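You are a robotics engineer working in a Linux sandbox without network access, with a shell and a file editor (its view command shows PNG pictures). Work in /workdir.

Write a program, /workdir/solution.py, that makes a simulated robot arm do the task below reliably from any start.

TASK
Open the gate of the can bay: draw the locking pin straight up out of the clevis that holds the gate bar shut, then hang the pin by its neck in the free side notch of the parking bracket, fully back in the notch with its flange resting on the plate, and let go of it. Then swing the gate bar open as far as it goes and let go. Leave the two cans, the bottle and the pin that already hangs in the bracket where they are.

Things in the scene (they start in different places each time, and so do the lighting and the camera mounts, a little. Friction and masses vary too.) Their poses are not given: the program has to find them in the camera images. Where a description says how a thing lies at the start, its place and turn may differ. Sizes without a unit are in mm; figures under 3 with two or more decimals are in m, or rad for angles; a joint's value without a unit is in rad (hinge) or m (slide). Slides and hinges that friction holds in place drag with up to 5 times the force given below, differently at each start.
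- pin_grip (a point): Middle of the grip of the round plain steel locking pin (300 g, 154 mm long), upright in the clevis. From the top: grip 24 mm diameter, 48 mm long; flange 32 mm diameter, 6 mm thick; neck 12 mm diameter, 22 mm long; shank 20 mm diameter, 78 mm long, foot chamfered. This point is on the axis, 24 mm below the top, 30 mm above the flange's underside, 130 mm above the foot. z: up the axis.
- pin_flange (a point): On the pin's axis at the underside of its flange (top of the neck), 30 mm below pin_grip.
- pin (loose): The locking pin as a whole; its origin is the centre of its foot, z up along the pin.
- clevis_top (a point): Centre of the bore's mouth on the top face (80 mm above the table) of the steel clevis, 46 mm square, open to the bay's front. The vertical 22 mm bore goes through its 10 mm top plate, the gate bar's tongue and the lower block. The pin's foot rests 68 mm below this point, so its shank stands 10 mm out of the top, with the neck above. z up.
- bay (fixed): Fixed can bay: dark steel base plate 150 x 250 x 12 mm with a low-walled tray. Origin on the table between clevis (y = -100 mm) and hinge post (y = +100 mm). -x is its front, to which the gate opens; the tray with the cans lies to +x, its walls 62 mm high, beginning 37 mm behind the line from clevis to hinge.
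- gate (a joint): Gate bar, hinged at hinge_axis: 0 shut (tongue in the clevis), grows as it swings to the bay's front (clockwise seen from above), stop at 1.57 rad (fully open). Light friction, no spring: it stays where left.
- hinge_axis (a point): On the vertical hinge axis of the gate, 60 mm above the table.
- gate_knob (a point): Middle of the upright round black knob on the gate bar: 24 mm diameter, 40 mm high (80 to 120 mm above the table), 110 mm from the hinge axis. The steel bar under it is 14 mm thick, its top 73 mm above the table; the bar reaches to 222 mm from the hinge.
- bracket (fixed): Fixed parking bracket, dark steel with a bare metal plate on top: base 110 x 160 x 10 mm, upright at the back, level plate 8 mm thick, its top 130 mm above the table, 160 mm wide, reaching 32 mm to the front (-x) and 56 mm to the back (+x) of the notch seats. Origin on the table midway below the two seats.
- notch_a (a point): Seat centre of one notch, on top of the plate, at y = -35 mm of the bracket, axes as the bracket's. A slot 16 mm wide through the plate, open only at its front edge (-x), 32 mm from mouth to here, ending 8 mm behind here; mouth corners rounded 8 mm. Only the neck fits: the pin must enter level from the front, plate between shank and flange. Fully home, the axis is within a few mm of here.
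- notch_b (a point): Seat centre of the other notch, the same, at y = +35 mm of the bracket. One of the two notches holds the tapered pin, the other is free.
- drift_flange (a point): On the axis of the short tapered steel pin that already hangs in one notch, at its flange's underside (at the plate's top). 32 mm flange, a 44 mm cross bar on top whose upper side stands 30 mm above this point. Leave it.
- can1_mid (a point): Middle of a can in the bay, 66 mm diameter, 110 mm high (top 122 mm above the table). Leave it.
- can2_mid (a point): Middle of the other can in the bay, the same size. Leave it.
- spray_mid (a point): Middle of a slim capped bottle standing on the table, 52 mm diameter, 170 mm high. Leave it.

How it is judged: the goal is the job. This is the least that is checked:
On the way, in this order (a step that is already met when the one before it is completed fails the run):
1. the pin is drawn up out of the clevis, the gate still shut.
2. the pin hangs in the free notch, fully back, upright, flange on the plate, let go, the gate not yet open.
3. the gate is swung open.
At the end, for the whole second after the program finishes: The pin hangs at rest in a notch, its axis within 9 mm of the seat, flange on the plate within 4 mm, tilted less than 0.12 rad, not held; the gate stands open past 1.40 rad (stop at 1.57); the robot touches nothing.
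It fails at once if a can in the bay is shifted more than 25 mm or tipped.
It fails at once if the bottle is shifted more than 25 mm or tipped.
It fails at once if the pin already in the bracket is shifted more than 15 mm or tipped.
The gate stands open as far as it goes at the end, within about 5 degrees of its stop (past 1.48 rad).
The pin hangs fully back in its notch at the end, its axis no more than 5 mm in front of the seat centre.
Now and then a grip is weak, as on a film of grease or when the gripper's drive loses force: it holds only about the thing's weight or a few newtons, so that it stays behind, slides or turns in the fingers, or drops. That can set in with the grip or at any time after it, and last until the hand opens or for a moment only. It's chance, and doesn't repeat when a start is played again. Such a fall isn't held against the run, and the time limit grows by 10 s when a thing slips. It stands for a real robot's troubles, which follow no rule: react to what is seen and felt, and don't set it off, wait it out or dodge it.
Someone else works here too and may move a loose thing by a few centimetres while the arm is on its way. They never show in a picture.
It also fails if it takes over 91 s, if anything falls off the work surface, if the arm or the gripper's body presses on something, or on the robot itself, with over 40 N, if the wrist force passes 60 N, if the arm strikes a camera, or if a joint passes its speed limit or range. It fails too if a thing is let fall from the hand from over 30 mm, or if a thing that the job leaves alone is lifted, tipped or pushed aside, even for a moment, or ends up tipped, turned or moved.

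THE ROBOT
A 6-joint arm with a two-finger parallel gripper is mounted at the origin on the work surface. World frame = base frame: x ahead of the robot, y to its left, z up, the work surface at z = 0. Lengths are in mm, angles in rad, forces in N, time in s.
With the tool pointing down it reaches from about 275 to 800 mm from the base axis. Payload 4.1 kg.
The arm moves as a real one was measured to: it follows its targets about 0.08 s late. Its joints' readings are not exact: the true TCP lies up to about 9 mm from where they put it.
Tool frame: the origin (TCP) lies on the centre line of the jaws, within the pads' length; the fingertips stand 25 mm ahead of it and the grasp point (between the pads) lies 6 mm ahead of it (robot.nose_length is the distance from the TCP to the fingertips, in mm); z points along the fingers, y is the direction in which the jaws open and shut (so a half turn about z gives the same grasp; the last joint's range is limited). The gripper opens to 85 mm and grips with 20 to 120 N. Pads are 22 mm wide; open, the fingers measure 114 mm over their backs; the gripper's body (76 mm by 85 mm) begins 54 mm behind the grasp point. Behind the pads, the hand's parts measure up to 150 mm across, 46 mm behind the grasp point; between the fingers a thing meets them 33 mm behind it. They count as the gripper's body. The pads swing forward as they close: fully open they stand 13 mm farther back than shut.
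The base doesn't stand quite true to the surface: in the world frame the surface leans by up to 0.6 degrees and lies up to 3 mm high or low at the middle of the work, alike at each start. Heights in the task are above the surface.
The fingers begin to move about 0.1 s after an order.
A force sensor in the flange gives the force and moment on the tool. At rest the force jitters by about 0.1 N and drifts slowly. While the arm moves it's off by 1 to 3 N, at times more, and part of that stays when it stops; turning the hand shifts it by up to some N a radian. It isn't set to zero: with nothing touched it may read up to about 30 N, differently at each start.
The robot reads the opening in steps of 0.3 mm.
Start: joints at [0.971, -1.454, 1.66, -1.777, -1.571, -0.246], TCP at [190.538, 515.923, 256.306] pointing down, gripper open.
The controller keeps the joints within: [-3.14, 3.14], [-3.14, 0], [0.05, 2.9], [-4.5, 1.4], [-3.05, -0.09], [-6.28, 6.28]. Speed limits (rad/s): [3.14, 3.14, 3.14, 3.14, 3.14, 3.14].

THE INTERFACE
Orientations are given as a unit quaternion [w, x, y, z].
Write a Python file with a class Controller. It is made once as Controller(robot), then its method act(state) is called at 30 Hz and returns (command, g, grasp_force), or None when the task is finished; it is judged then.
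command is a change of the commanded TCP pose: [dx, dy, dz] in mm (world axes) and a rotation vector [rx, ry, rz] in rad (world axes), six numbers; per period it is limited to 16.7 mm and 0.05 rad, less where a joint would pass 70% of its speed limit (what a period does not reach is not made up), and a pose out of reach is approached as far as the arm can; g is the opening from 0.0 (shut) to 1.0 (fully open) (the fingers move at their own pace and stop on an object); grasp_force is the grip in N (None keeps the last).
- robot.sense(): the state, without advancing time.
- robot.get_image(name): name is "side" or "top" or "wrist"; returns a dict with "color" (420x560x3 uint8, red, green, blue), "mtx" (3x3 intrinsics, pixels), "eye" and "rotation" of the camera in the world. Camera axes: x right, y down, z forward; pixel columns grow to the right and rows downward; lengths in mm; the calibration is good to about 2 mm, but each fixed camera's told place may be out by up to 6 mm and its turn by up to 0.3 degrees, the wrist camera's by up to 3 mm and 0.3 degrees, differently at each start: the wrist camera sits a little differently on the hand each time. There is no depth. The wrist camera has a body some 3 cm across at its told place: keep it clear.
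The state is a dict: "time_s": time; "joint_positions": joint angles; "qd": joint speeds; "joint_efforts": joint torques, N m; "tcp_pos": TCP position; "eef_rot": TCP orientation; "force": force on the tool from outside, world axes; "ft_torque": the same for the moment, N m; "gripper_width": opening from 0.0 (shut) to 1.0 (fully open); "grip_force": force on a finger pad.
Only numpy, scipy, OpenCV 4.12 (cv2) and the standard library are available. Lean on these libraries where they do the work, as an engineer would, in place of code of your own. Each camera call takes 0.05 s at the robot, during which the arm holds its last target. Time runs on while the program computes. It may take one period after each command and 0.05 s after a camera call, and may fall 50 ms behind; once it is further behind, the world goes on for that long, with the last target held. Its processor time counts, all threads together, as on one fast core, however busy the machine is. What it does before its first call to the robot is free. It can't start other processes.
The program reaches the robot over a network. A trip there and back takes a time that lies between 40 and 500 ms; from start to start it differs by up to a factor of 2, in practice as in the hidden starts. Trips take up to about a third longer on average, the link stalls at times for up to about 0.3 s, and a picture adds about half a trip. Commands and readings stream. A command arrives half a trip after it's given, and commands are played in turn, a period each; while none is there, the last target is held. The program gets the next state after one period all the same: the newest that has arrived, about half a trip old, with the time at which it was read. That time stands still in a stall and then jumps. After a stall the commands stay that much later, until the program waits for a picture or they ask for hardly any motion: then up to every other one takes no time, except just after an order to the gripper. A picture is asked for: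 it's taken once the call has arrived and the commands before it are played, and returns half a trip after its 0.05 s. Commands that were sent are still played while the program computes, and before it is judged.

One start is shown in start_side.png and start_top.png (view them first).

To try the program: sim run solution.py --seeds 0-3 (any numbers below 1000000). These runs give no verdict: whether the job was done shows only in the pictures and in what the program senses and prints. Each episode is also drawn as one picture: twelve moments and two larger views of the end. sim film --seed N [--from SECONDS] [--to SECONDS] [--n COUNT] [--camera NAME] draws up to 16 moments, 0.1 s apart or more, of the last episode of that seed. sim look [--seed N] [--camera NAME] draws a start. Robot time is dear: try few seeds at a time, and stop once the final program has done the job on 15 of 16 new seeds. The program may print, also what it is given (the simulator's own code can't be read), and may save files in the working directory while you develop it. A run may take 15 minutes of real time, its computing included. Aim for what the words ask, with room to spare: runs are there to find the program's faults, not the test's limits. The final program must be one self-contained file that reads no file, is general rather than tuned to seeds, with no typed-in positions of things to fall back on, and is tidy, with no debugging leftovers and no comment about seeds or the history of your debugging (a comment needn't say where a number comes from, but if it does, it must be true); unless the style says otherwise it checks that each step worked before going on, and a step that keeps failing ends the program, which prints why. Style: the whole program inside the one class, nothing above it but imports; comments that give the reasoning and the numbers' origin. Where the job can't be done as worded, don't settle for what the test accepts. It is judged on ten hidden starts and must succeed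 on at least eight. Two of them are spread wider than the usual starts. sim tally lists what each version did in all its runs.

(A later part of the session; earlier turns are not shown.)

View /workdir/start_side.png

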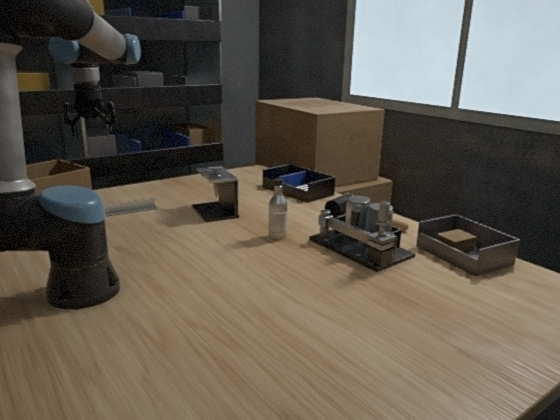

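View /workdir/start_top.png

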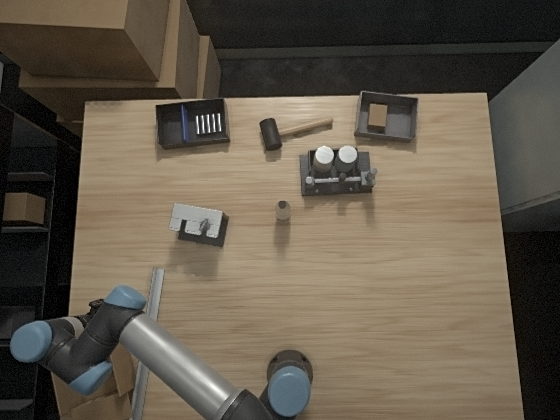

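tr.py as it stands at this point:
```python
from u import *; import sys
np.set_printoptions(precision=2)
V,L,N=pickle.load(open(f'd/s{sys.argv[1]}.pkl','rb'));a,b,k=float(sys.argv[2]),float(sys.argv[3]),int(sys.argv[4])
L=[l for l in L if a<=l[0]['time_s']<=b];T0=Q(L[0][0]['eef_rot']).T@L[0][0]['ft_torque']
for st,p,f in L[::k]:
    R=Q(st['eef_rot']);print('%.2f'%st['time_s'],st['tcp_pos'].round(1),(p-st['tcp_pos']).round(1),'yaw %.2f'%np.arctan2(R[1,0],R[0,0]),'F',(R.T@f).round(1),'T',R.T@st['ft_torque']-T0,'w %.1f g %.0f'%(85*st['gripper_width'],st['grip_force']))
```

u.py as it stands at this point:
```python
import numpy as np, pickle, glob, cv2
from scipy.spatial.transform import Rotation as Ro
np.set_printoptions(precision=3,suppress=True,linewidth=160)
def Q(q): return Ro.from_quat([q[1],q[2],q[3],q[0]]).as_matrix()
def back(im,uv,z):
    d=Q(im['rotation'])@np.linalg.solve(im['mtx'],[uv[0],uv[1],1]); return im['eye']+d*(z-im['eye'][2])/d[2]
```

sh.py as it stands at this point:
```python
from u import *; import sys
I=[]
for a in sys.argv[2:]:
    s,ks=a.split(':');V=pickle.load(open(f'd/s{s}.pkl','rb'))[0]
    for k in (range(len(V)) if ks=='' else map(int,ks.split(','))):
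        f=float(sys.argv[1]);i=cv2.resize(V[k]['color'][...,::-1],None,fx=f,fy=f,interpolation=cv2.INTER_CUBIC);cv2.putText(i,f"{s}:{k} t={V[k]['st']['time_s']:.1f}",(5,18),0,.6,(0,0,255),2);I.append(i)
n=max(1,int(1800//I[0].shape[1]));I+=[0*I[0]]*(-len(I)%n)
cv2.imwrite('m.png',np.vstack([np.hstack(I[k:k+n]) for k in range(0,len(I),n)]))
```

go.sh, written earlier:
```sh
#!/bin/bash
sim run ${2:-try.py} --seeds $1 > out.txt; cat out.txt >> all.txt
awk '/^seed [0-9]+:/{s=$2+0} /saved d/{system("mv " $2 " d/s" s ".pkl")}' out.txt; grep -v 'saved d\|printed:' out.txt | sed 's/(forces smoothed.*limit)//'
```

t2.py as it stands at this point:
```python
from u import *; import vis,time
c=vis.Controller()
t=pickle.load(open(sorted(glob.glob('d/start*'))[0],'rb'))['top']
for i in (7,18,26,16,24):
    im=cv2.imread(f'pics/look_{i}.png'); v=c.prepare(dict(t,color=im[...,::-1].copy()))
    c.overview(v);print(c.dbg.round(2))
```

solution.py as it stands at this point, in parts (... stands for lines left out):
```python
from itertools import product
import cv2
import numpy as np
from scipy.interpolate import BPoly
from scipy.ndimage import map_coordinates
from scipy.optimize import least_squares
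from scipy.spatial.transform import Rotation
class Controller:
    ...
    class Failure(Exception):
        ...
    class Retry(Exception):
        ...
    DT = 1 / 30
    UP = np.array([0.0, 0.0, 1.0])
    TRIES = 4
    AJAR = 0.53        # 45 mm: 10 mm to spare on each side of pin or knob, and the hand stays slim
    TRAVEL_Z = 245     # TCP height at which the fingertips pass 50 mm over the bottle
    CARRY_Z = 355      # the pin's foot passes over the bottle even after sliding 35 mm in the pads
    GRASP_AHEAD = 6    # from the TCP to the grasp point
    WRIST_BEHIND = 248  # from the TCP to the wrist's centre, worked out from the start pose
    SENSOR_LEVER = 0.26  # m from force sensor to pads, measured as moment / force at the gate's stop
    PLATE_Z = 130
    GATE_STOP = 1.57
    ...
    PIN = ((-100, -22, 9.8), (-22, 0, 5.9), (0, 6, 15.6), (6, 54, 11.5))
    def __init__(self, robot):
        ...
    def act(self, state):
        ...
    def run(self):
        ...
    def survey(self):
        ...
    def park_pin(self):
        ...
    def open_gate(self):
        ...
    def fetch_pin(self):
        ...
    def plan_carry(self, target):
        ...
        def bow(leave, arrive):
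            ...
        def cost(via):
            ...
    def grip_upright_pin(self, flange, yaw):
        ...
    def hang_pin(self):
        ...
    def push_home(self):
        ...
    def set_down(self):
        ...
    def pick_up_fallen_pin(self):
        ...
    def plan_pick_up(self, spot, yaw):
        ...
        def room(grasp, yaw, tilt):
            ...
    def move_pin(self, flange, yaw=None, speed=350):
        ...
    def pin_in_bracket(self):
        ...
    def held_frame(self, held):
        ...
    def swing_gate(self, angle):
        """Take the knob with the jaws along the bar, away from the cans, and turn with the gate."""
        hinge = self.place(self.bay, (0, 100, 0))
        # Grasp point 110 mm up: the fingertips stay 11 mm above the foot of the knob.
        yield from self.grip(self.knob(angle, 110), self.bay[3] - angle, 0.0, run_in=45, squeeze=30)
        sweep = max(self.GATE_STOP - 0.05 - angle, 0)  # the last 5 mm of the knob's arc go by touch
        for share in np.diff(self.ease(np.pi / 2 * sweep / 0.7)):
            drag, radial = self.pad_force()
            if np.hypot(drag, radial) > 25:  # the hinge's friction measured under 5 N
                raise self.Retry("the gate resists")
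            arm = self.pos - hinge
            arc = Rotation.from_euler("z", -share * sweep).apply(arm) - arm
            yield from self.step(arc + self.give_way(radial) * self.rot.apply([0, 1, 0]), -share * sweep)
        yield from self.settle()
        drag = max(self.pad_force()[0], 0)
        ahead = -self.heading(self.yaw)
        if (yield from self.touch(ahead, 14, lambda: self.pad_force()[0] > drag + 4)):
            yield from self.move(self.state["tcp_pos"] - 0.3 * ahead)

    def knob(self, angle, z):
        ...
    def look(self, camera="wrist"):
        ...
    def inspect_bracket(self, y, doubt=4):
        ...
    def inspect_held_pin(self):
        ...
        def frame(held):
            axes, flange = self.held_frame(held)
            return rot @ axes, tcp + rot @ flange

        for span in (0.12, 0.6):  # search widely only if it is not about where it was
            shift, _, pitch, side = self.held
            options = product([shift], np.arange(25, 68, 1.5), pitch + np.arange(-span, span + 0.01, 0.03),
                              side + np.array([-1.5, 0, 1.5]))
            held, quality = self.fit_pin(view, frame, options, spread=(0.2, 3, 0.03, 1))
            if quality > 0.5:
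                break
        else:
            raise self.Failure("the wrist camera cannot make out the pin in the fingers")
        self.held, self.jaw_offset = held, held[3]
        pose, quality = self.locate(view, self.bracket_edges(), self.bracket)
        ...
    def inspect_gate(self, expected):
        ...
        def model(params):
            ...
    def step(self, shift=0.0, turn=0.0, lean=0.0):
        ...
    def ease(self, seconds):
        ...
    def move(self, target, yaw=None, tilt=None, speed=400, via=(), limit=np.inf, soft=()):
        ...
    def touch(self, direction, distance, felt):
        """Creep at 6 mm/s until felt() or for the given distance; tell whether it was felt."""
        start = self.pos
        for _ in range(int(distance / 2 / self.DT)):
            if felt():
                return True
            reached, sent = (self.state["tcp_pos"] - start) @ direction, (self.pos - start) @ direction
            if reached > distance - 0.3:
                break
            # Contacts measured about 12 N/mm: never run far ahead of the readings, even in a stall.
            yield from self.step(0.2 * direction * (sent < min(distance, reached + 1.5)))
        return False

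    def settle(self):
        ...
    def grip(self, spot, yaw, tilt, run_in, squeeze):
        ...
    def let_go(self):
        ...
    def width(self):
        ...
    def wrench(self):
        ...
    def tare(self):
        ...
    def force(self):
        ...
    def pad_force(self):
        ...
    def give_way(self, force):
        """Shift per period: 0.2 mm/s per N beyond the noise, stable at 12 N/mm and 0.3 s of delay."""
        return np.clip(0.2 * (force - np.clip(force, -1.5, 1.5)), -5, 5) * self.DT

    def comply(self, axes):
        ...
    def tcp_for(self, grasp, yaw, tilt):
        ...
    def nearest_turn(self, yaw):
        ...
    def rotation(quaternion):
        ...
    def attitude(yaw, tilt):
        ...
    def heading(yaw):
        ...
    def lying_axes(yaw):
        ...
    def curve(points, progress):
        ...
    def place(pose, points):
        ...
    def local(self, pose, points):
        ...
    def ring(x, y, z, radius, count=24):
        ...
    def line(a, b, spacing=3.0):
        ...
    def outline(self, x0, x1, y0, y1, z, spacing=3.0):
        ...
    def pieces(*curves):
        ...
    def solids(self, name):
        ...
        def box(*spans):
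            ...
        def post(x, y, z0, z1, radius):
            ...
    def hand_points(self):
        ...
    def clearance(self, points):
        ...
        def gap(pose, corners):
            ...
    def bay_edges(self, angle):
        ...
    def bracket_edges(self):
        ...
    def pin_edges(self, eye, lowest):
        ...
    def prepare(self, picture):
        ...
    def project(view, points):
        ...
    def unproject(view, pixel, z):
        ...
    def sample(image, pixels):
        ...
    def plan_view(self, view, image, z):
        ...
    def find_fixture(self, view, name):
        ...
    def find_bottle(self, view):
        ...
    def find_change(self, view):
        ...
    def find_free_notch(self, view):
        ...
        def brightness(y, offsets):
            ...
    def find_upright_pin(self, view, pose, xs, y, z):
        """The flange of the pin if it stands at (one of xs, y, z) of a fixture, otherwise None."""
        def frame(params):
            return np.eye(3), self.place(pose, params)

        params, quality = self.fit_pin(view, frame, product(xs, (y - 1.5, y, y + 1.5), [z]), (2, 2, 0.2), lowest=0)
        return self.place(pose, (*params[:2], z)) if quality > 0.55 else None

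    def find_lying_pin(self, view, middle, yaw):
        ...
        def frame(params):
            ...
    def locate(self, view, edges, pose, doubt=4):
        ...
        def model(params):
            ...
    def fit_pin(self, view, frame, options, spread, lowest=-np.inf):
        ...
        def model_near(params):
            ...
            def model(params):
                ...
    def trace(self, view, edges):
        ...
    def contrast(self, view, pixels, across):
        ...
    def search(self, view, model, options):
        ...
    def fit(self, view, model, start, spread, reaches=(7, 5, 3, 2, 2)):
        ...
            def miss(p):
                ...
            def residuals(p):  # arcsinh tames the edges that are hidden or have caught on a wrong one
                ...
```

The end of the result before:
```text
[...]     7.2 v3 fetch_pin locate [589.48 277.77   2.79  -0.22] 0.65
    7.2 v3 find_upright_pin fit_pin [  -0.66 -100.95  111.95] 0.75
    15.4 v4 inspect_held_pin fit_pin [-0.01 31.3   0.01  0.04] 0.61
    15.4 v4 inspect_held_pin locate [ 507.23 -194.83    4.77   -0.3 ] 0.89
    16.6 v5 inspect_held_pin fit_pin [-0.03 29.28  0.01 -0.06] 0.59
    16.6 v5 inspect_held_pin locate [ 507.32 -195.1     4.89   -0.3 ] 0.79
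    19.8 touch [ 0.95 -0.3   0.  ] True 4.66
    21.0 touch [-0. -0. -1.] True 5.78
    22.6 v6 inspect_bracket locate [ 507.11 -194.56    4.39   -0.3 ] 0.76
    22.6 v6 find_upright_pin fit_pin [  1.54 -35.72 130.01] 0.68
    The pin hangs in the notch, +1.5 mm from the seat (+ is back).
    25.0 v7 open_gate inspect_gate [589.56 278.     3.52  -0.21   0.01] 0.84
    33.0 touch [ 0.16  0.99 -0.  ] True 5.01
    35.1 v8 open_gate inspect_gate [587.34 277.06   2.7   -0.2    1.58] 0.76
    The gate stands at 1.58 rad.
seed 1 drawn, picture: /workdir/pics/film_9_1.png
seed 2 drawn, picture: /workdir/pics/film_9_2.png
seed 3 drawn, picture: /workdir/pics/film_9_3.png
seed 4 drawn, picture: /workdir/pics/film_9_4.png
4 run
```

```bash
cd /workdir; python3 tr.py 2 30.8 33.6 3; echo; python3 tr.py 3 28.5 35 5;  cat > t4.py <<'E'
from u import *; import solution,sys
class C(solution.Controller):
    def fit(s,*a,**k):
        r=super().fit(*a,**k); s.q=r; return r
c=C(None)
for s in sys.argv[1:]:
    V,L,N=pickle.load(open(f'd/s{s}.pkl','rb'));x=V[-1]['ctx'];y=float(x['notch_y'])
    r=c.find_upright_pin(c.prepare(V[1]),V[2]['ctx']['bracket'],np.arange(-32,4),y,130);print(s,'empty notch',r is not None,c.q,end=' ')
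    v=[v for v in V if v['who']=='inspect_gate'][0]
    r=c.find_upright_pin(c.prepare(v),v['ctx']['bay'],(-2,-1,0,1,2),-100,112);print('empty clevis',r is not None,c.q)
E
python3 t4.py 1 2 3 4; python3 sh.py 1.06 2:3,6,8 3:5,6,8 4:4,5,6
```

View /workdir/m.png

```text
30.88 [446.9 304.1 120.8] [-3.  12.2  0. ] yaw -1.26 F [ 6.8  7.5 -3.8] T [0. 0. 0.] w 23.0 g 33
30.99 [446.6 304.7 120.8] [-3.5 14.6  0. ] yaw -1.27 F [ 7.6  8.6 -4.4] T [-0.12  0.05 -0.08] w 23.0 g 33
31.08 [445.5 308.2 120.8] [-2.8 13.4  0. ] yaw -1.30 F [ 6.8  7.9 -4. ] T [-0.05 -0.06 -0.06] w 23.0 g 33
31.17 [444.6 311.7 120.8] [-2.1 11.6  0. ] yaw -1.33 F [ 7.4  7.2 -3.6] T [ 0.   -0.04 -0.04] w 23.0 g 33
31.28 [443.5 316.1 120.8] [-1.3  8.3 -0. ] yaw -1.37 F [ 7.7  6.2 -3.2] T [ 0.09 -0.03 -0.02] w 23.0 g 33
31.39 [442.8 319.4 120.8] [-0.7  5.4 -0. ] yaw -1.40 F [ 7.3  5.2 -3.5] T [ 0.24 -0.05 -0.02] w 23.0 g 33
31.48 [442.5 321.6 120.8] [-0.4  3.1 -0. ] yaw -1.42 F [ 7.6  4.1 -2.4] T [ 0.45 -0.08 -0.03] w 23.0 g 33
31.58 [442.2 323.4 120.9] [-0.1  1.4 -0. ] yaw -1.44 F [ 8.3  3.3 -2.1] T [ 0.66 -0.1  -0.04] w 23.0 g 33
31.69 [442.  324.5 120.9] [ 0.1  0.2 -0. ] yaw -1.45 F [ 7.7  2.5 -2.2] T [ 0.87 -0.14 -0.05] w 23.0 g 33
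31.78 [441.9 324.9 120.9] [ 0.2 -0.2 -0.1] yaw -1.45 F [ 7.6  1.7 -1.8] T [ 1.01 -0.14 -0.04] w 23.0 g 33
31.89 [441.9 324.9 120.9] [ 0.1  0.4 -0.1] yaw -1.46 F [ 7.4  1.4 -1.5] T [ 1.02 -0.14 -0.05] w 23.0 g 33
31.98 [441.9 325.  120.9] [ 0.   1.  -0.1] yaw -1.46 F [ 7.5  1.7 -1.6] T [ 0.98 -0.07 -0.02] w 23.0 g 33
32.08 [441.9 325.4 120.9] [ 0.   1.1 -0.1] yaw -1.46 F [ 8.9  2.3 -1.7] T [0.84 0.2  0.08] w 23.0 g 33
32.17 [441.8 325.8 120.9] [ 0.   1.3 -0. ] yaw -1.46 F [ 9.6  2.9 -2.6] T [0.71 0.48 0.2 ] w 23.0 g 33
32.29 [441.7 326.4 120.9] [ 0.   1.3 -0.1] yaw -1.46 F [11.4  3.2 -3.3] T [0.54 0.85 0.35] w 23.0 g 33
32.38 [441.7 326.9 120.9] [ 0.   1.5 -0. ] yaw -1.46 F [12.1  4.  -4. ] T [0.42 1.15 0.47] w 23.0 g 33
32.48 [441.6 327.3 120.9] [ 0.   0.4 -0. ] yaw -1.46 F [13.5  4.7 -4.7] T [0.3  1.43 0.6 ] w 23.0 g 33
32.59 [441.6 327.9 120.9] [ 0.1 -0.9 -0. ] yaw -1.46 F [15.2  5.7 -5.3] T [0.15 1.78 0.74] w 23.0 g 33
32.68 [441.6 327.8 120.9] [ 0.1 -0.9 -0. ] yaw -1.46 F [12.2  3.8 -3.3] T [0.57 1.01 0.78] w 23.0 g 33
32.78 [441.6 327.1 120.9] [ 0.  -0.2 -0. ] yaw -1.46 F [ 9.2  0.1 -0.3] T [1.38 0.22 0.58] w 23.0 g 32
32.88 [441.6 326.9 120.9] [ 0. -0. -0.] yaw -1.46 F [8.4 0.3 0.1] T [1.45 0.1  0.55] w 23.0 g 32
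32.98 [441.6 327.  120.9] [ 0. -0. -0.] yaw -1.46 F [ 8.5 -0.  -0.6] T [1.44 0.11 0.55] w 23.0 g 32
33.08 [441.7 326.9 120.8] [0. 0. 0.] yaw -1.46 F [ 8.5 -1.6 -0.4] T [1.47 0.26 0.27] w 33.9 g 0
33.18 [441.7 326.9 120.9] [-0.  -0.   1.9] yaw -1.46 F [ 8.  -1.5 -0.3] T [1.48 0.26 0.27] w 44.9 g 0
33.29 [441.6 326.9 121. ] [ 0.   0.  11.7] yaw -1.46 F [ 8.2 -1.7  0.4] T [1.48 0.27 0.28] w 45.2 g 0
33.38 [441.5 326.8 123.6] [ 0.2  0.1 26.1] yaw -1.46 F [ 8.2 -1.3  1.5] T [1.48 0.27 0.27] w 45.2 g 0
33.48 [441.5 326.8 135. ] [ 0.2  0.1 36.3] yaw -1.46 F [ 8.  -2.4  0.3] T [1.49 0.27 0.27] w 45.2 g 0
33.58 [441.6 326.9 151. ] [ 0.1  0.  43.6] yaw -1.46 F [ 7.9 -1.4  0.9] T [1.48 0.27 0.28] w 45.2 g 0

28.52 [ 505.5 -198.9  126.9] [ 0.  -0.  -3.3] yaw 0.27 F [ 0.8 -0.7 -0.2] T [0. 0. 0.] w 45.2 g 0
28.68 [ 505.5 -198.9  123.6] [ 0.1 -0.  -0.1] yaw 0.27 F [ 0.4 -0.1  0. ] T [-0.   -0.01 -0.  ] w 45.2 g 0
28.84 [ 505.5 -198.9  123.5] [ 0. -0.  0.] yaw 0.27 F [0. 0. 0.] T [-0. -0.  0.] w 45.2 g 0
29.01 [ 505.5 -198.9  123.5] [0. 0. 0.] yaw 0.27 F [-0.1  0.   0.2] T [ 0.  0. -0.] w 40.2 g 0
29.17 [ 505.5 -198.7  123.6] [ 0.  -0.2 -0.1] yaw 0.27 F [-1.6 -4.2 -3. ] T [ 0.91 -0.41  0.  ] w 23.3 g 23
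29.35 [ 505.5 -198.6  123.6] [ 0.  -0.1 -0.1] yaw 0.27 F [-1.6 -3.9 -3.5] T [ 0.82 -0.42 -0.01] w 23.0 g 33
29.52 [ 505.5 -198.6  123.6] [-0.2 -0.2 -0.1] yaw 0.27 F [-1.  -3.3 -3.1] T [ 0.68 -0.29 -0.02] w 23.0 g 33
29.68 [ 505.3 -198.7  123.6] [-1.6 -0.5 -0.1] yaw 0.27 F [ 1.8 -1.7 -1.2] T [ 0.23  0.37 -0.07] w 23.0 g 33
29.85 [ 503.8 -199.1  123.6] [-3.6 -0.9 -0.1] yaw 0.26 F [ 1.8 -0.5 -0.8] T [ 0.04  0.36 -0.09] w 23.0 g 33
30.02 [ 500.4 -200.1  123.6] [-5.4 -1.  -0.1] yaw 0.22 F [ 1.6  0.6 -1. ] T [-0.27  0.39 -0.09] w 23.0 g 33
30.18 [ 495.5 -201.1  123.6] [-7.3 -1.  -0.1] yaw 0.18 F [1.8 2.2 0.7] T [-0.64  0.39 -0.11] w 23.0 g 32
30.35 [ 488.3 -202.4  123.6] [-8.6 -0.4 -0.1] yaw 0.11 F [1.  4.2 2. ] T [-1.16  0.43 -0.13] w 23.0 g 32
30.52 [ 479.8 -203.3  123.6] [-9.9  0.4 -0.1] yaw 0.04 F [1.7 4.8 4.5] T [-1.61  0.47 -0.14] w 23.0 g 32
30.68 [ 470.  -203.5  123.6] [-10.9   1.6  -0. ] yaw -0.05 F [2.3 6.3 4.6] T [-2.02  0.51 -0.14] w 23.0 g 32
30.85 [ 459.2 -202.7  123.5] [-11.5   2.9  -0. ] yaw -0.15 F [2.1 6.6 4.7] T [-2.36  0.57 -0.14] w 23.0 g 32
31.02 [ 448.4 -200.8  123.5] [-12.5   4.6   0. ] yaw -0.25 F [2.1 6.6 5.3] T [-2.57  0.68 -0.11] w 23.0 g 32
31.18 [ 438.7 -198.1  123.5] [-14.4   6.9   0. ] yaw -0.34 F [1.4 7.9 5.3] T [-2.79  0.71 -0.13] w 23.0 g 32
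31.35 [ 426.4 -193.3  123.4] [-13.    8.3   0.1] yaw -0.46 F [2.3 8.2 7.3] T [-2.93  0.82 -0.09] w 23.0 g 32
31.51 [ 415.7 -187.6  123.4] [-12.4   9.9   0.1] yaw -0.57 F [2.1 6.2 7.2] T [-2.93  0.95 -0.05] w 23.0 g 32
31.68 [ 404.9 -180.2  123.3] [-10.3  10.4   0.2] yaw -0.69 F [2.8 5.9 7.1] T [-2.8   1.11  0.01] w 23.0 g 32
31.84 [ 396.3 -172.6  123.3] [-9.  11.1  0.2] yaw -0.79 F [3.8 4.7 8.9] T [-2.49  1.26  0.08] w 23.0 g 32
32.02 [ 388.2 -163.9  123.2] [-6.8 10.4  0.3] yaw -0.90 F [3.6 3.  8.7] T [-2.1   1.4   0.14] w 23.0 g 31
32.18 [ 382.  -155.7  123.2] [-5.2  9.6  0.3] yaw -0.99 F [3.2 1.8 8.9] T [-1.72  1.56  0.22] w 23.0 g 31
32.35 [ 377.2 -148.1  123.2] [-3.7  8.3  0.3] yaw -1.07 F [4.8 0.3 9.9] T [-1.35  1.71  0.3 ] w 23.0 g 31
32.52 [ 373.7 -141.5  123.1] [-2.4  6.7  0.4] yaw -1.13 F [ 5.  -1.4 11.3] T [-0.98  1.82  0.35] w 23.0 g 31
32.67 [ 371.4 -136.4  123.2] [-1.4  5.   0.3] yaw -1.18 F [ 5.4 -3.8 10.1] T [-0.69  1.91  0.4 ] w 23.0 g 31
32.83 [ 369.9 -132.7  123.2] [-0.5  3.   0.4] yaw -1.22 F [ 4.2 -3.7 10.8] T [-0.48  1.97  0.43] w 23.0 g 31
33.02 [ 369.1 -130.3  123.1] [0.3 0.7 0.4] yaw -1.24 F [ 3.8 -4.2 10.6] T [-0.39  1.84  0.39] w 23.0 g 31
33.17 [ 368.9 -129.9  123.2] [0.3 0.7 0.4] yaw -1.25 F [ 3.6 -4.9 10.5] T [-0.39  1.82  0.38] w 23.0 g 31
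33.35 [ 368.8 -129.6  123.1] [0.1 1.3 0.4] yaw -1.25 F [ 5.4 -5.  11.3] T [-0.34  1.96  0.47] w 23.0 g 31
33.51 [ 368.5 -128.7  123.1] [0.1 1.4 0.4] yaw -1.25 F [ 4.6 -4.9 11.9] T [-0.26  2.04  0.51] w 23.0 g 31
33.67 [ 368.2 -127.7  123.1] [0.1 1.4 0.4] yaw -1.25 F [ 5.2 -6.  13.3] T [-0.19  2.15  0.54] w 23.0 g 31
33.85 [ 367.9 -126.7  123.1] [0.1 1.3 0.4] yaw -1.25 F [ 4.5 -6.6 14. ] T [-0.07  2.2   0.52] w 23.0 g 31
34.01 [ 367.6 -125.9  123.1] [0.1 1.  0.4] yaw -1.25 F [ 8.6 -7.7 17.2] T [0.2  3.05 0.48] w 23.0 g 31
34.18 [ 367.5 -125.9  123.1] [ 0.2 -0.3  0. ] yaw -1.25 F [ 9.9 -9.5 15.5] T [0.58 3.28 0.43] w 23.0 g 31
34.35 [ 367.6 -126.3  123. ] [0.1 0.1 0.1] yaw -1.24 F [-0.3 -8.7  4.1] T [0.2  0.66 0.4 ] w 23.0 g 33
34.50 [ 367.6 -126.2  123. ] [0.1 0.  0.1] yaw -1.24 F [-2.5 -9.1  0.4] T [ 0.15 -0.02 -0.07] w 29.0 g 0
34.68 [ 367.7 -126.2  123.1] [0.  0.  4.6] yaw -1.24 F [-2.6 -9.2  0.3] T [ 0.15 -0.02 -0.07] w 45.2 g 0
34.84 [ 367.5 -126.   127.3] [ 0.2 -0.1 26.3] yaw -1.24 F [-2.7 -9.1  1.2] T [ 0.15 -0.01 -0.06] w 45.2 g 0
1 empty notch False (array([-31.661, -32.335, 129.999]), np.float64(0.21978021978021978)) empty clevis False (array([  2.457, -98.697, 111.997]), np.float64(0.14130434782608695))
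2 empty notch False (array([ -1.274, -40.237, 130.015]), np.float64(0.25274725274725274)) empty clevis False (array([   0.305, -102.708,  112.003]), np.float64(0.10869565217391304))
3 empty notch False (array([-31.062,  33.044, 130.022]), np.float64(0.2967032967032967)) empty clevis False (array([  1.741, -98.242, 111.994]), np.float64(0.09782608695652174))
4 empty notch False (array([-32.373, -33.247, 129.998]), np.float64(0.2087912087912088)) empty clevis False (array([  3.966, -95.869, 111.982]), np.float64(0.1978021978021978))
```

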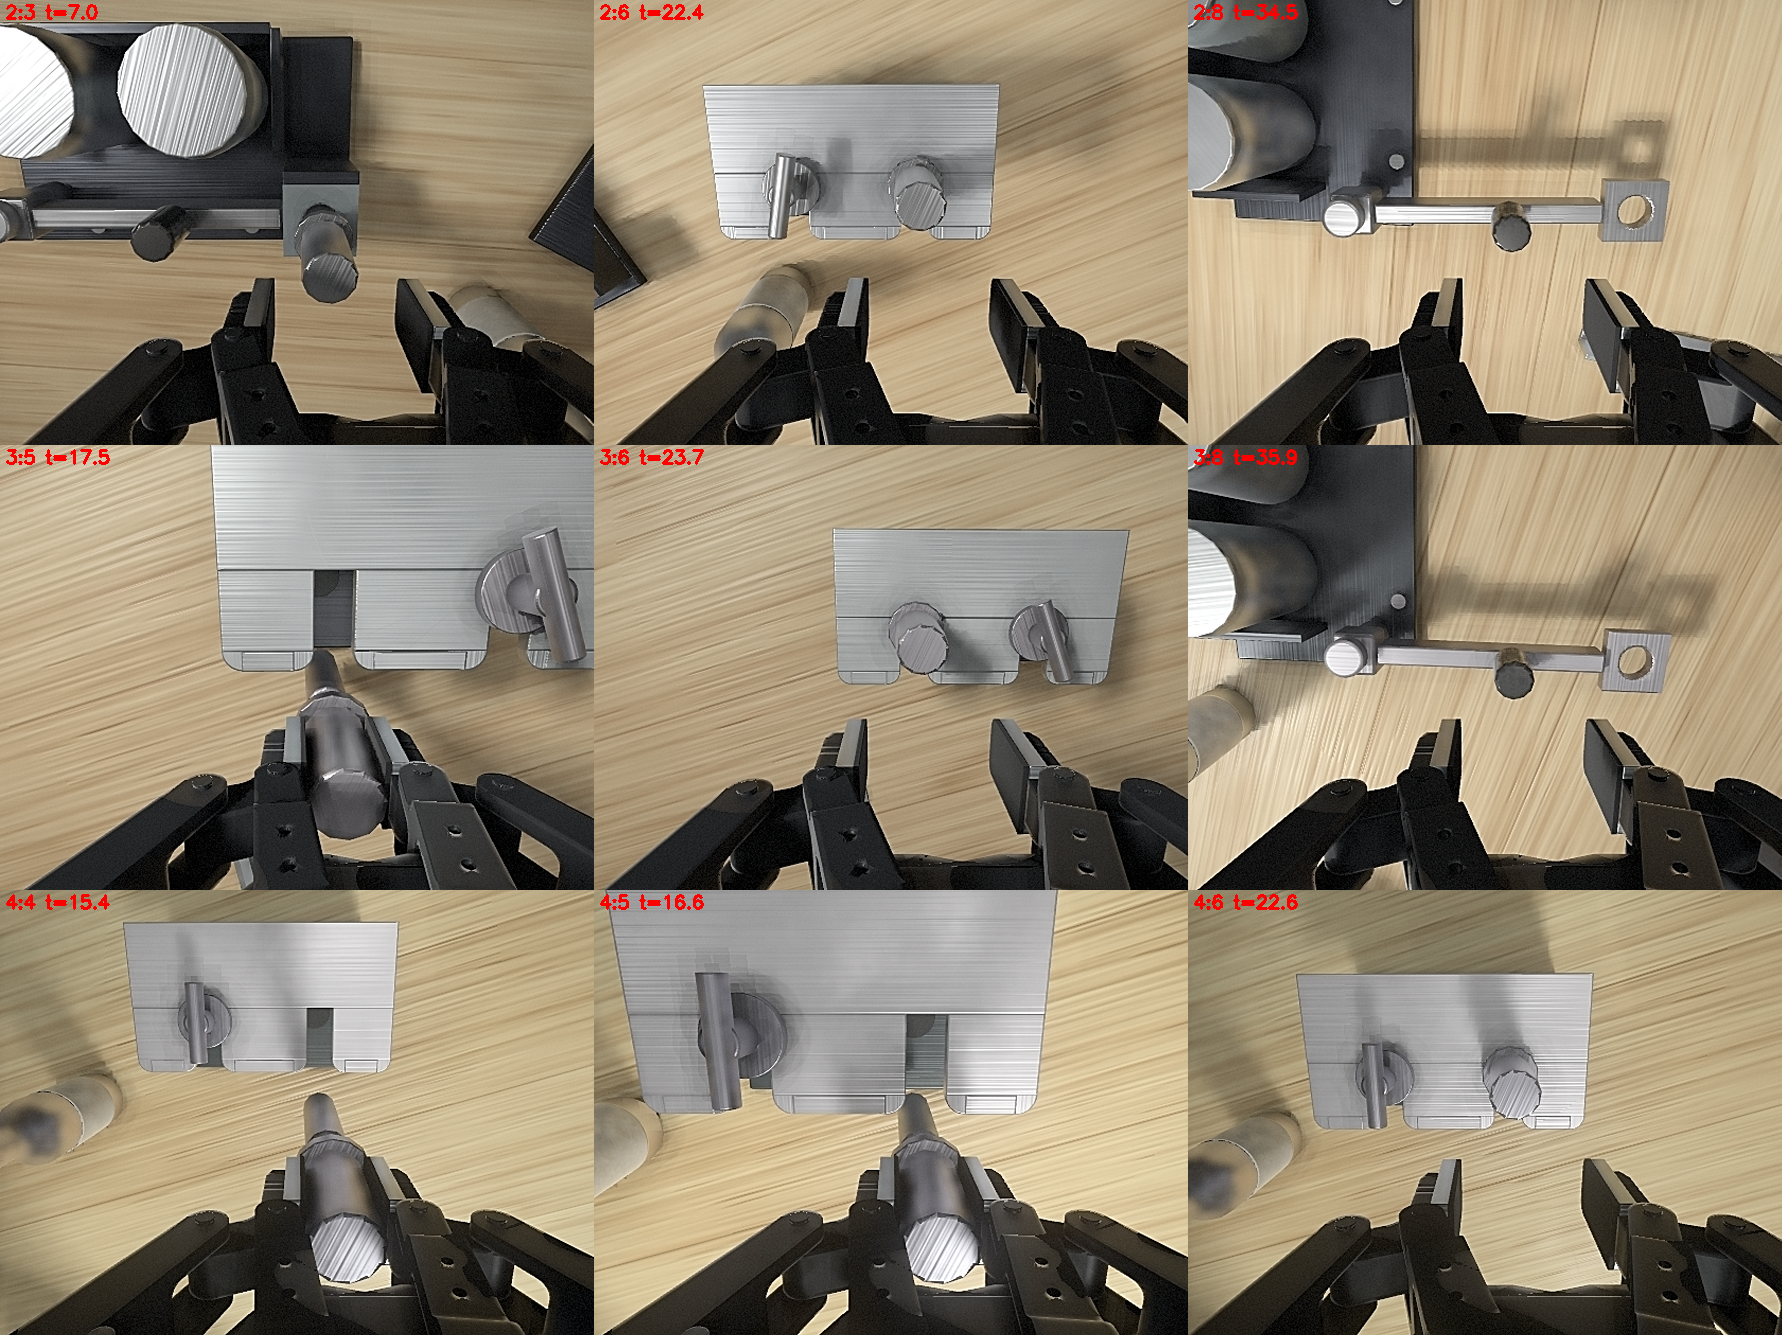

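```bash
cd /workdir; cat > ed.py <<'E'
def edit(*pairs):
    s=open('solution.py').read()
    for a,b in pairs:
        assert s.count(a)==1,(s.count(a),a)
        s=s.replace(a,b)
    open('solution.py','w').write(s)
E
python3 - <<'E'
from ed import edit
edit(('''            yield from self.step(arc + self.give_way(radial) * self.rot.apply([0, 1, 0]), -share * sweep)
''','''            # The hinge sets the knob's radius and height, so the hand gives way in both.
            give = self.give_way(radial) * self.rot.apply([0, 1, 0]) + self.comply([self.UP])
            yield from self.step(arc + give, -share * sweep)
'''),
("lambda: self.pad_force()[0] > drag + 4)):","lambda: self.pad_force()[0] > drag + 6, curl=-1 / 110)):"),
("run_in=45, squeeze=30","run_in=45, squeeze=25"),
('''felt):
        """Creep at 6 mm/s until felt() or for the given distance; tell whether it was felt."""''','''felt, curl=0.0):
        """Creep at 6 mm/s, turning by curl per mm. Tell whether felt() came true within the distance."""'''),
('''            yield from self.step(0.2 * direction * (sent < min(distance, reached + 1.5)))
''','''            advance = 0.2 if sent < min(distance, reached + 1.5) else 0.0
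            yield from self.step(advance * direction, advance * curl)
'''),
("0.2 mm/s per N beyond the noise, stable at 12 N/mm and 0.3 s of delay","0.25 mm/s per N beyond the noise, stable at 12 N/mm and 0.3 s of delay"),
("np.clip(0.2 * (force","np.clip(0.25 * (force"),
('''        return self.place(pose, (*params[:2], z)) if quality > 0.55 else None''','''        # Measured: 0.6 or more of the edges match where the pin is, 0.3 or less where it is not.
        return self.place(pose, (*params[:2], z)) if quality > 0.44 else None'''),
('''            if quality > 0.5:
                break
        else:
            raise self.Failure("the wrist camera cannot make out the pin in the fingers")
        self.held, self.jaw_offset = held, held[3]
''','''            if quality > 0.5:
                self.held, self.jaw_offset = held, held[3]
                break
        else:
            print("The held pin is hard to see: going by how it was gripped, and by touch.")
'''))
E
cat > t5.py <<'E'
from u import *; import solution,time
self=solution.Controller(None)
t=pickle.load(open(sorted(glob.glob('d/start*'))[0],'rb'))['top'];O=[]
for i in list(range(1,9))+list(range(11,35)):
    im=cv2.imread(f'pics/look_{i}.png'); view=self.prepare(dict(t,color=im[...,::-1].copy()))
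    for w in (0,0.5,1):
        points, dark, allowed = self.plan_view(view, w*view["grey"]-view["light"], 170)
        steel = cv2.morphologyEx(np.uint8(view["grey"] > 0.5), cv2.MORPH_OPEN, np.ones((9, 9)))
        allowed &= self.plan_view(view, cv2.dilate(steel, np.ones((11, 11))), 170)[1] == 0
        dark=cv2.blur(dark,(7,7))
        rim = np.max([np.roll(dark, np.int32(np.round(p[:2])), (0, 1)) for p in self.ring(0, 0, 0, 12, 24)], axis=0)
        score=(dark-rim)*allowed
        p=points[np.unravel_index(score.argmax(), score.shape)]
        print(p[:2],'%.2f %.2f'%(score.max(),score[np.linalg.norm(points-p,axis=2)>40].max()),end=' | ')
    print(i)
E
python3 t5.py
(cat solution.py dev.py; echo "INJECT={1:(0.4,8),3:(1.5,25)}") > try.py; ./go.sh 5
(cat solution.py dev.py; echo "INJECT={1:(3.2,8)}") > try.py; ./go.sh 7-8
```

```text
[562.  -8.] 0.50 0.06 | [562.  -8.] 0.61 0.06 | [560.  -8.] 0.73 0.05 | 1
[572.  40.] 0.37 0.04 | [570.  40.] 0.48 0.03 | [570.  40.] 0.59 0.08 | 2
[480. -34.] 0.44 0.12 | [478. -32.] 0.62 0.12 | [478. -32.] 0.80 0.12 | 3
[592.  22.] 0.30 0.13 | [592.  22.] 0.38 0.13 | [590.  22.] 0.45 0.13 | 4
[454.   6.] 0.42 0.10 | [454.   6.] 0.64 0.10 | [452.   6.] 0.75 0.10 | 5
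[456.   0.] 0.56 0.05 | [456.   0.] 0.57 0.05 | [454.   0.] 0.59 0.05 | 6
[478.   8.] 0.32 0.06 | [476.   8.] 0.41 0.18 | [476.   8.] 0.51 0.09 | 7
[558. -10.] 0.33 0.09 | [556. -10.] 0.37 0.04 | [556. -10.] 0.41 0.04 | 8
[530.  16.] 0.32 0.04 | [530.  18.] 0.54 0.03 | [528.  16.] 0.64 0.03 | 11
[386.  66.] 0.44 0.04 | [386.  64.] 0.54 0.04 | [386.  64.] 0.66 0.04 | 12
[542. -60.] 0.33 0.05 | [540. -60.] 0.39 0.03 | [538. -60.] 0.45 0.03 | 13
[492. -20.] 0.33 0.05 | [492. -18.] 0.56 0.02 | [492. -18.] 0.78 0.01 | 14
[514.  32.] 0.56 0.06 | [514.  32.] 0.73 0.06 | [514.  32.] 0.83 0.06 | 15
[502.   4.] 0.35 0.09 | [502.   2.] 0.44 0.04 | [500.   2.] 0.51 0.08 | 16
[328. 144.] 0.37 0.11 | [330. 140.] 0.55 0.11 | [330. 140.] 0.68 0.11 | 17
[578. -28.] 0.10 0.08 | [588. -32.] 0.18 0.04 | [590. -34.] 0.30 0.04 | 18
[496.   4.] 0.29 0.05 | [494.   4.] 0.50 0.04 | [494.   4.] 0.68 0.04 | 19
[564. -32.] 0.27 0.08 | [562. -32.] 0.33 0.07 | [560. -30.] 0.32 0.10 | 20
[514. -38.] 0.37 0.05 | [514. -36.] 0.52 0.05 | [514. -38.] 0.66 0.05 | 21
[504.  38.] 0.38 0.05 | [502.  38.] 0.47 0.04 | [502.  36.] 0.52 0.05 | 22
[486.   8.] 0.47 0.15 | [486.   8.] 0.66 0.15 | [484.   8.] 0.74 0.15 | 23
[514. -16.] 0.27 0.10 | [514. -16.] 0.35 0.06 | [514. -16.] 0.43 0.05 | 24
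[590.  16.] 0.39 0.10 | [590.  16.] 0.51 0.05 | [588.  16.] 0.62 0.02 | 25
[598. -12.] 0.36 0.08 | [596. -12.] 0.46 0.06 | [596. -12.] 0.55 0.06 | 26
[498.  38.] 0.38 0.15 | [498.  38.] 0.39 0.15 | [496.  38.] 0.41 0.15 | 27
[562. -22.] 0.20 0.08 | [560. -22.] 0.32 0.07 | [560. -24.] 0.43 0.07 | 28
[522. -34.] 0.33 0.21 | [520. -34.] 0.43 0.08 | [520. -32.] 0.47 0.06 | 29
[478.  -8.] 0.34 0.10 | [478.  -8.] 0.52 0.10 | [478.  -8.] 0.69 0.10 | 30
[616.  42.] 0.49 0.15 | [614.  42.] 0.57 0.08 | [614.  40.] 0.64 0.08 | 31
[444. -66.] 0.46 0.11 | [444. -66.] 0.59 0.11 | [444. -64.] 0.69 0.11 | 32
[572. -38.] 0.29 0.06 | [570. -38.] 0.36 0.02 | [570. -40.] 0.45 0.02 | 33
[530. -40.] 0.41 0.15 | [528. -40.] 0.55 0.21 | [528. -40.] 0.66 0.29 | 34
seed 5: ran (72.65 s, 0.7 s of it while the program computed)
  peaks : {'wrist_N': 22.97, 'joint_speed': 0.24}
    3.8 v1 inspect_bracket locate [632.88 234.93   4.98  -0.42] 0.92
    6.5 v2 survey locate [ 625.79 -275.      3.41   -0.44] 0.73
    7.5 v3 fetch_pin locate [ 626.07 -275.2     4.44   -0.44] 0.74
    7.5 v3 find_upright_pin fit_pin [ -0.98 -99.74 111.97] 0.73
    11.0 INJECT
    Trying again: it slipped out of the fingers.
    15.4 v4 inspect_bracket locate [632.18 235.28   5.1   -0.42] 0.89
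    15.4 v4 find_upright_pin fit_pin [ -5.77  32.6  129.99] 0.26
    18.8 v5 fetch_pin locate [ 626.28 -275.32    4.82   -0.44] 0.74
    18.8 v5 find_upright_pin fit_pin [ -0.79 -99.68 111.98] 0.76
    Trying again: it slipped out of the fingers.
    26.5 v6 inspect_bracket locate [632.22 235.25   4.99  -0.42] 0.91
    26.5 v6 find_upright_pin fit_pin [ -5.82  32.64 129.99] 0.26
    30.1 v7 fetch_pin locate [ 626.2  -275.3     4.79   -0.44] 0.72
    30.1 v7 find_upright_pin fit_pin [ -0.75 -99.93 111.96] 0.69
    34.5 INJECT
    Trying again: it slipped out of the fingers.
    39.6 v8 inspect_bracket locate [632.27 235.22   5.06  -0.42] 0.91
    39.6 v8 find_upright_pin fit_pin [ -5.86  32.6  129.99] 0.26
    43.0 v9 fetch_pin locate [ 626.13 -275.21    4.43   -0.44] 0.72
    43.0 v9 find_upright_pin fit_pin [  -0.85 -100.82  111.99] 0.75
    52.6 v10 inspect_held_pin fit_pin [ 0.14 29.9   0.01  1.24] 0.67
    52.6 v10 inspect_held_pin locate [632.21 234.93   5.15  -0.42] 0.91
    53.7 v11 inspect_held_pin fit_pin [ 0.33 29.32  0.01  1.04] 0.69
    53.7 v11 inspect_held_pin locate [632.19 234.75   5.24  -0.41] 0.79
    57.2 touch [ 0.92 -0.4   0.  ] True 4.41
    58.6 touch [-0. -0. -1.] True 6.84
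    60.5 v12 inspect_bracket locate [632.22 235.26   4.97  -0.42] 0.8
    60.5 v12 find_upright_pin fit_pin [  1.1   33.8  130.01] 0.73
    The pin hangs in the notch, +1.1 mm from the seat (+ is back).
    63.2 v13 open_gate inspect_gate [ 625.62 -274.99    5.39   -0.44    0.  ] 0.75
    Traceback (most recent call last):
      File "/workdir/try.py", line 826, in act
        try: out = Base.act(s, st)
                   ~~~~~~~~^^^^^^^
      File "/workdir/try.py", line 52, in act
        return next(self.job, None)
      File "/workdir/try.py", line 66, in run
        yield from self.open_gate()
      File "/workdir/try.py", line 115, in open_gate
        yield from self.swing_gate(angle)
      File "/workdir/try.py", line 289, in swing_gate
        if (yield from self.touch(ahead, 14, lambda: self.pad_force()[0] > drag + 6, curl=-1 / 110)):
                       ~~~~~~~~~~^^^^^^^^^^^^^^^^^^^^^^^^^^^^^^^^^^^^^^^^^^^^^^^^^^^^^^^^^^^^^^^^^^
    TypeError: Controller.touch() got an unexpected keyword argument 'curl'
    
seed 5 drawn, picture: /workdir/pics/film_10_5.png
1 run
seed 7: ran (60.73 s, 2.26 s of it while the program computed)
  peaks : {'wrist_N': 14.02, 'joint_speed': 0.56}
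    2.5 v1 inspect_bracket locate [518.43 345.19   7.31   0.29] 0.91
    5.1 v2 survey locate [ 442.64 -133.39    5.6    -0.39] 0.69
    6.0 v3 fetch_pin locate [ 442.99 -133.64    7.23   -0.38] 0.69
    6.0 v3 find_upright_pin fit_pin [ -0.17 -99.93 111.97] 0.74
    12.2 INJECT
    Trying again: it slipped out of the fingers.
    15.3 v4 inspect_bracket locate [517.98 345.3    7.36   0.29] 0.9
    15.3 v4 find_upright_pin fit_pin [ -6.44  32.38 130.  ] 0.27
    18.7 v5 fetch_pin locate [ 443.06 -133.63    7.48   -0.39] 0.72
    18.7 v5 find_upright_pin fit_pin [  -1.6  -103.73  112.  ] 0.26
    The pin is in neither clevis nor notch: searching the table.
    26.2 v7 find_lying_pin fit_pin [364.23  62.47   1.59] 0.59
    26.2 v7 find_lying_pin fit_pin [366.87  59.15   4.77] 0.63
    26.8 v8 find_lying_pin fit_pin [367.92  59.12   4.78] 0.77
    26.8 v8 find_lying_pin fit_pin [364.53  62.44   7.87] 0.63
    27.4 v9 find_lying_pin fit_pin [367.56  59.1    4.78] 0.7
    27.4 v9 find_lying_pin fit_pin [363.49  62.42   7.89] 0.54
    38.1 v10 inspect_held_pin fit_pin [-10.18  31.08   0.7   -0.51] 0.69
    38.1 v10 inspect_held_pin locate [516.52 344.9    7.59   0.29] 0.79
    39.3 v11 inspect_held_pin fit_pin [-10.31  31.16   0.71  -0.28] 0.72
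    39.3 v11 inspect_held_pin locate [515.52 343.92   7.36   0.28] 0.57
    42.8 touch [0.96 0.27 0.  ] True 5.02
    44.3 touch [-0. -0. -1.] True 5.88
    49.8 v12 inspect_bracket locate [518.12 345.27   7.37   0.29] 0.77
    49.8 v12 find_upright_pin fit_pin [  1.59  34.69 130.  ] 0.69
    The pin hangs in the notch, +1.6 mm from the seat (+ is back).
    52.3 v13 open_gate inspect_gate [ 442.76 -133.47    6.86   -0.39    0.01] 0.82
    Traceback (most recent call last):
      File "/workdir/try.py", line 826, in act
        try: out = Base.act(s, st)
                   ~~~~~~~~^^^^^^^
      File "/workdir/try.py", line 52, in act
        return next(self.job, None)
      File "/workdir/try.py", line 66, in run
        yield from self.open_gate()
      File "/workdir/try.py", line 115, in open_gate
        yield from self.swing_gate(angle)
      File "/workdir/try.py", line 289, in swing_gate
        if (yield from self.touch(ahead, 14, lambda: self.pad_force()[0] > drag + 6, curl=-1 / 110)):
                       ~~~~~~~~~~^^^^^^^^^^^^^^^^^^^^^^^^^^^^^^^^^^^^^^^^^^^^^^^^^^^^^^^^^^^^^^^^^^
    TypeError: Controller.touch() got an unexpected keyword argument 'curl'
    
seed 8: ran (58.09 s, 1.85 s of it while the program computed)
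  peaks : {'wrist_N': 14.98, 'joint_speed': 0.63}
    4.0 v1 inspect_bracket locate [ 479.57 -129.84    8.05   -0.13] 0.92
    6.0 v2 survey locate [555.16 295.81   4.52   0.54] 0.66
    6.9 v3 fetch_pin locate [555.53 296.23   5.41   0.53] 0.67
    6.9 v3 find_upright_pin fit_pin [  -1.27 -100.06  111.96] 0.85
    13.0 INJECT
    Trying again: it slipped out of the fingers.
    15.8 v4 inspect_bracket locate [ 479.14 -129.47    8.45   -0.13] 0.94
    15.8 v4 find_upright_pin fit_pin [ -5.75  32.27 130.  ] 0.26
    18.2 v5 fetch_pin locate [555.41 296.27   5.26   0.53] 0.72
    18.2 v5 find_upright_pin fit_pin [   2.97 -102.58  112.  ] 0.21
    The pin is in neither clevis nor notch: searching the table.
    25.1 v7 find_lying_pin fit_pin [ 313.89 -117.49    1.01] 0.89
    25.1 v7 find_lying_pin fit_pin [ 312.04 -121.03    4.14] 0.51
    25.8 v8 find_lying_pin fit_pin [ 314.17 -117.65    1.01] 0.86
    25.8 v8 find_lying_pin fit_pin [ 311.27 -120.47    4.11] 0.6
    36.1 v9 inspect_held_pin fit_pin [-10.11  30.76   0.69  -1.28] 0.76
    36.1 v9 inspect_held_pin locate [ 477.37 -127.42    9.32   -0.13] 0.81
    37.3 v10 inspect_held_pin fit_pin [-10.18  30.75   0.69  -1.32] 0.75
    37.3 v10 inspect_held_pin locate [ 475.68 -127.28    8.99   -0.14] 0.61
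    40.9 touch [ 0.99 -0.14  0.  ] True 6.58
    42.5 touch [-0. -0. -1.] True 7.1
    47.6 v11 inspect_bracket locate [ 479.1  -129.55    8.45   -0.13] 0.82
    47.6 v11 find_upright_pin fit_pin [  1.61  36.92 129.97] 0.6
    The pin hangs in the notch, +1.6 mm from the seat (+ is back).
    49.7 v12 open_gate inspect_gate [555.52 296.25   6.45   0.54   0.01] 0.8
    Traceback (most recent call last):
      File "/workdir/try.py", line 826, in act
        try: out = Base.act(s, st)
                   ~~~~~~~~^^^^^^^
      File "/workdir/try.py", line 52, in act
        return next(self.job, None)
      File "/workdir/try.py", line 66, in run
        yield from self.open_gate()
      File "/workdir/try.py", line 115, in open_gate
        yield from self.swing_gate(angle)
      File "/workdir/try.py", line 289, in swing_gate
        if (yield from self.touch(ahead, 14, lambda: self.pad_force()[0] > drag + 6, curl=-1 / 110)):
                       ~~~~~~~~~~^^^^^^^^^^^^^^^^^^^^^^^^^^^^^^^^^^^^^^^^^^^^^^^^^^^^^^^^^^^^^^^^^^
    TypeError: Controller.touch() got an unexpected keyword argument 'curl'
    
seed 7 drawn, picture: /workdir/pics/film_12_7.png
seed 8 drawn, picture: /workdir/pics/film_12_8.png
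2 run
```

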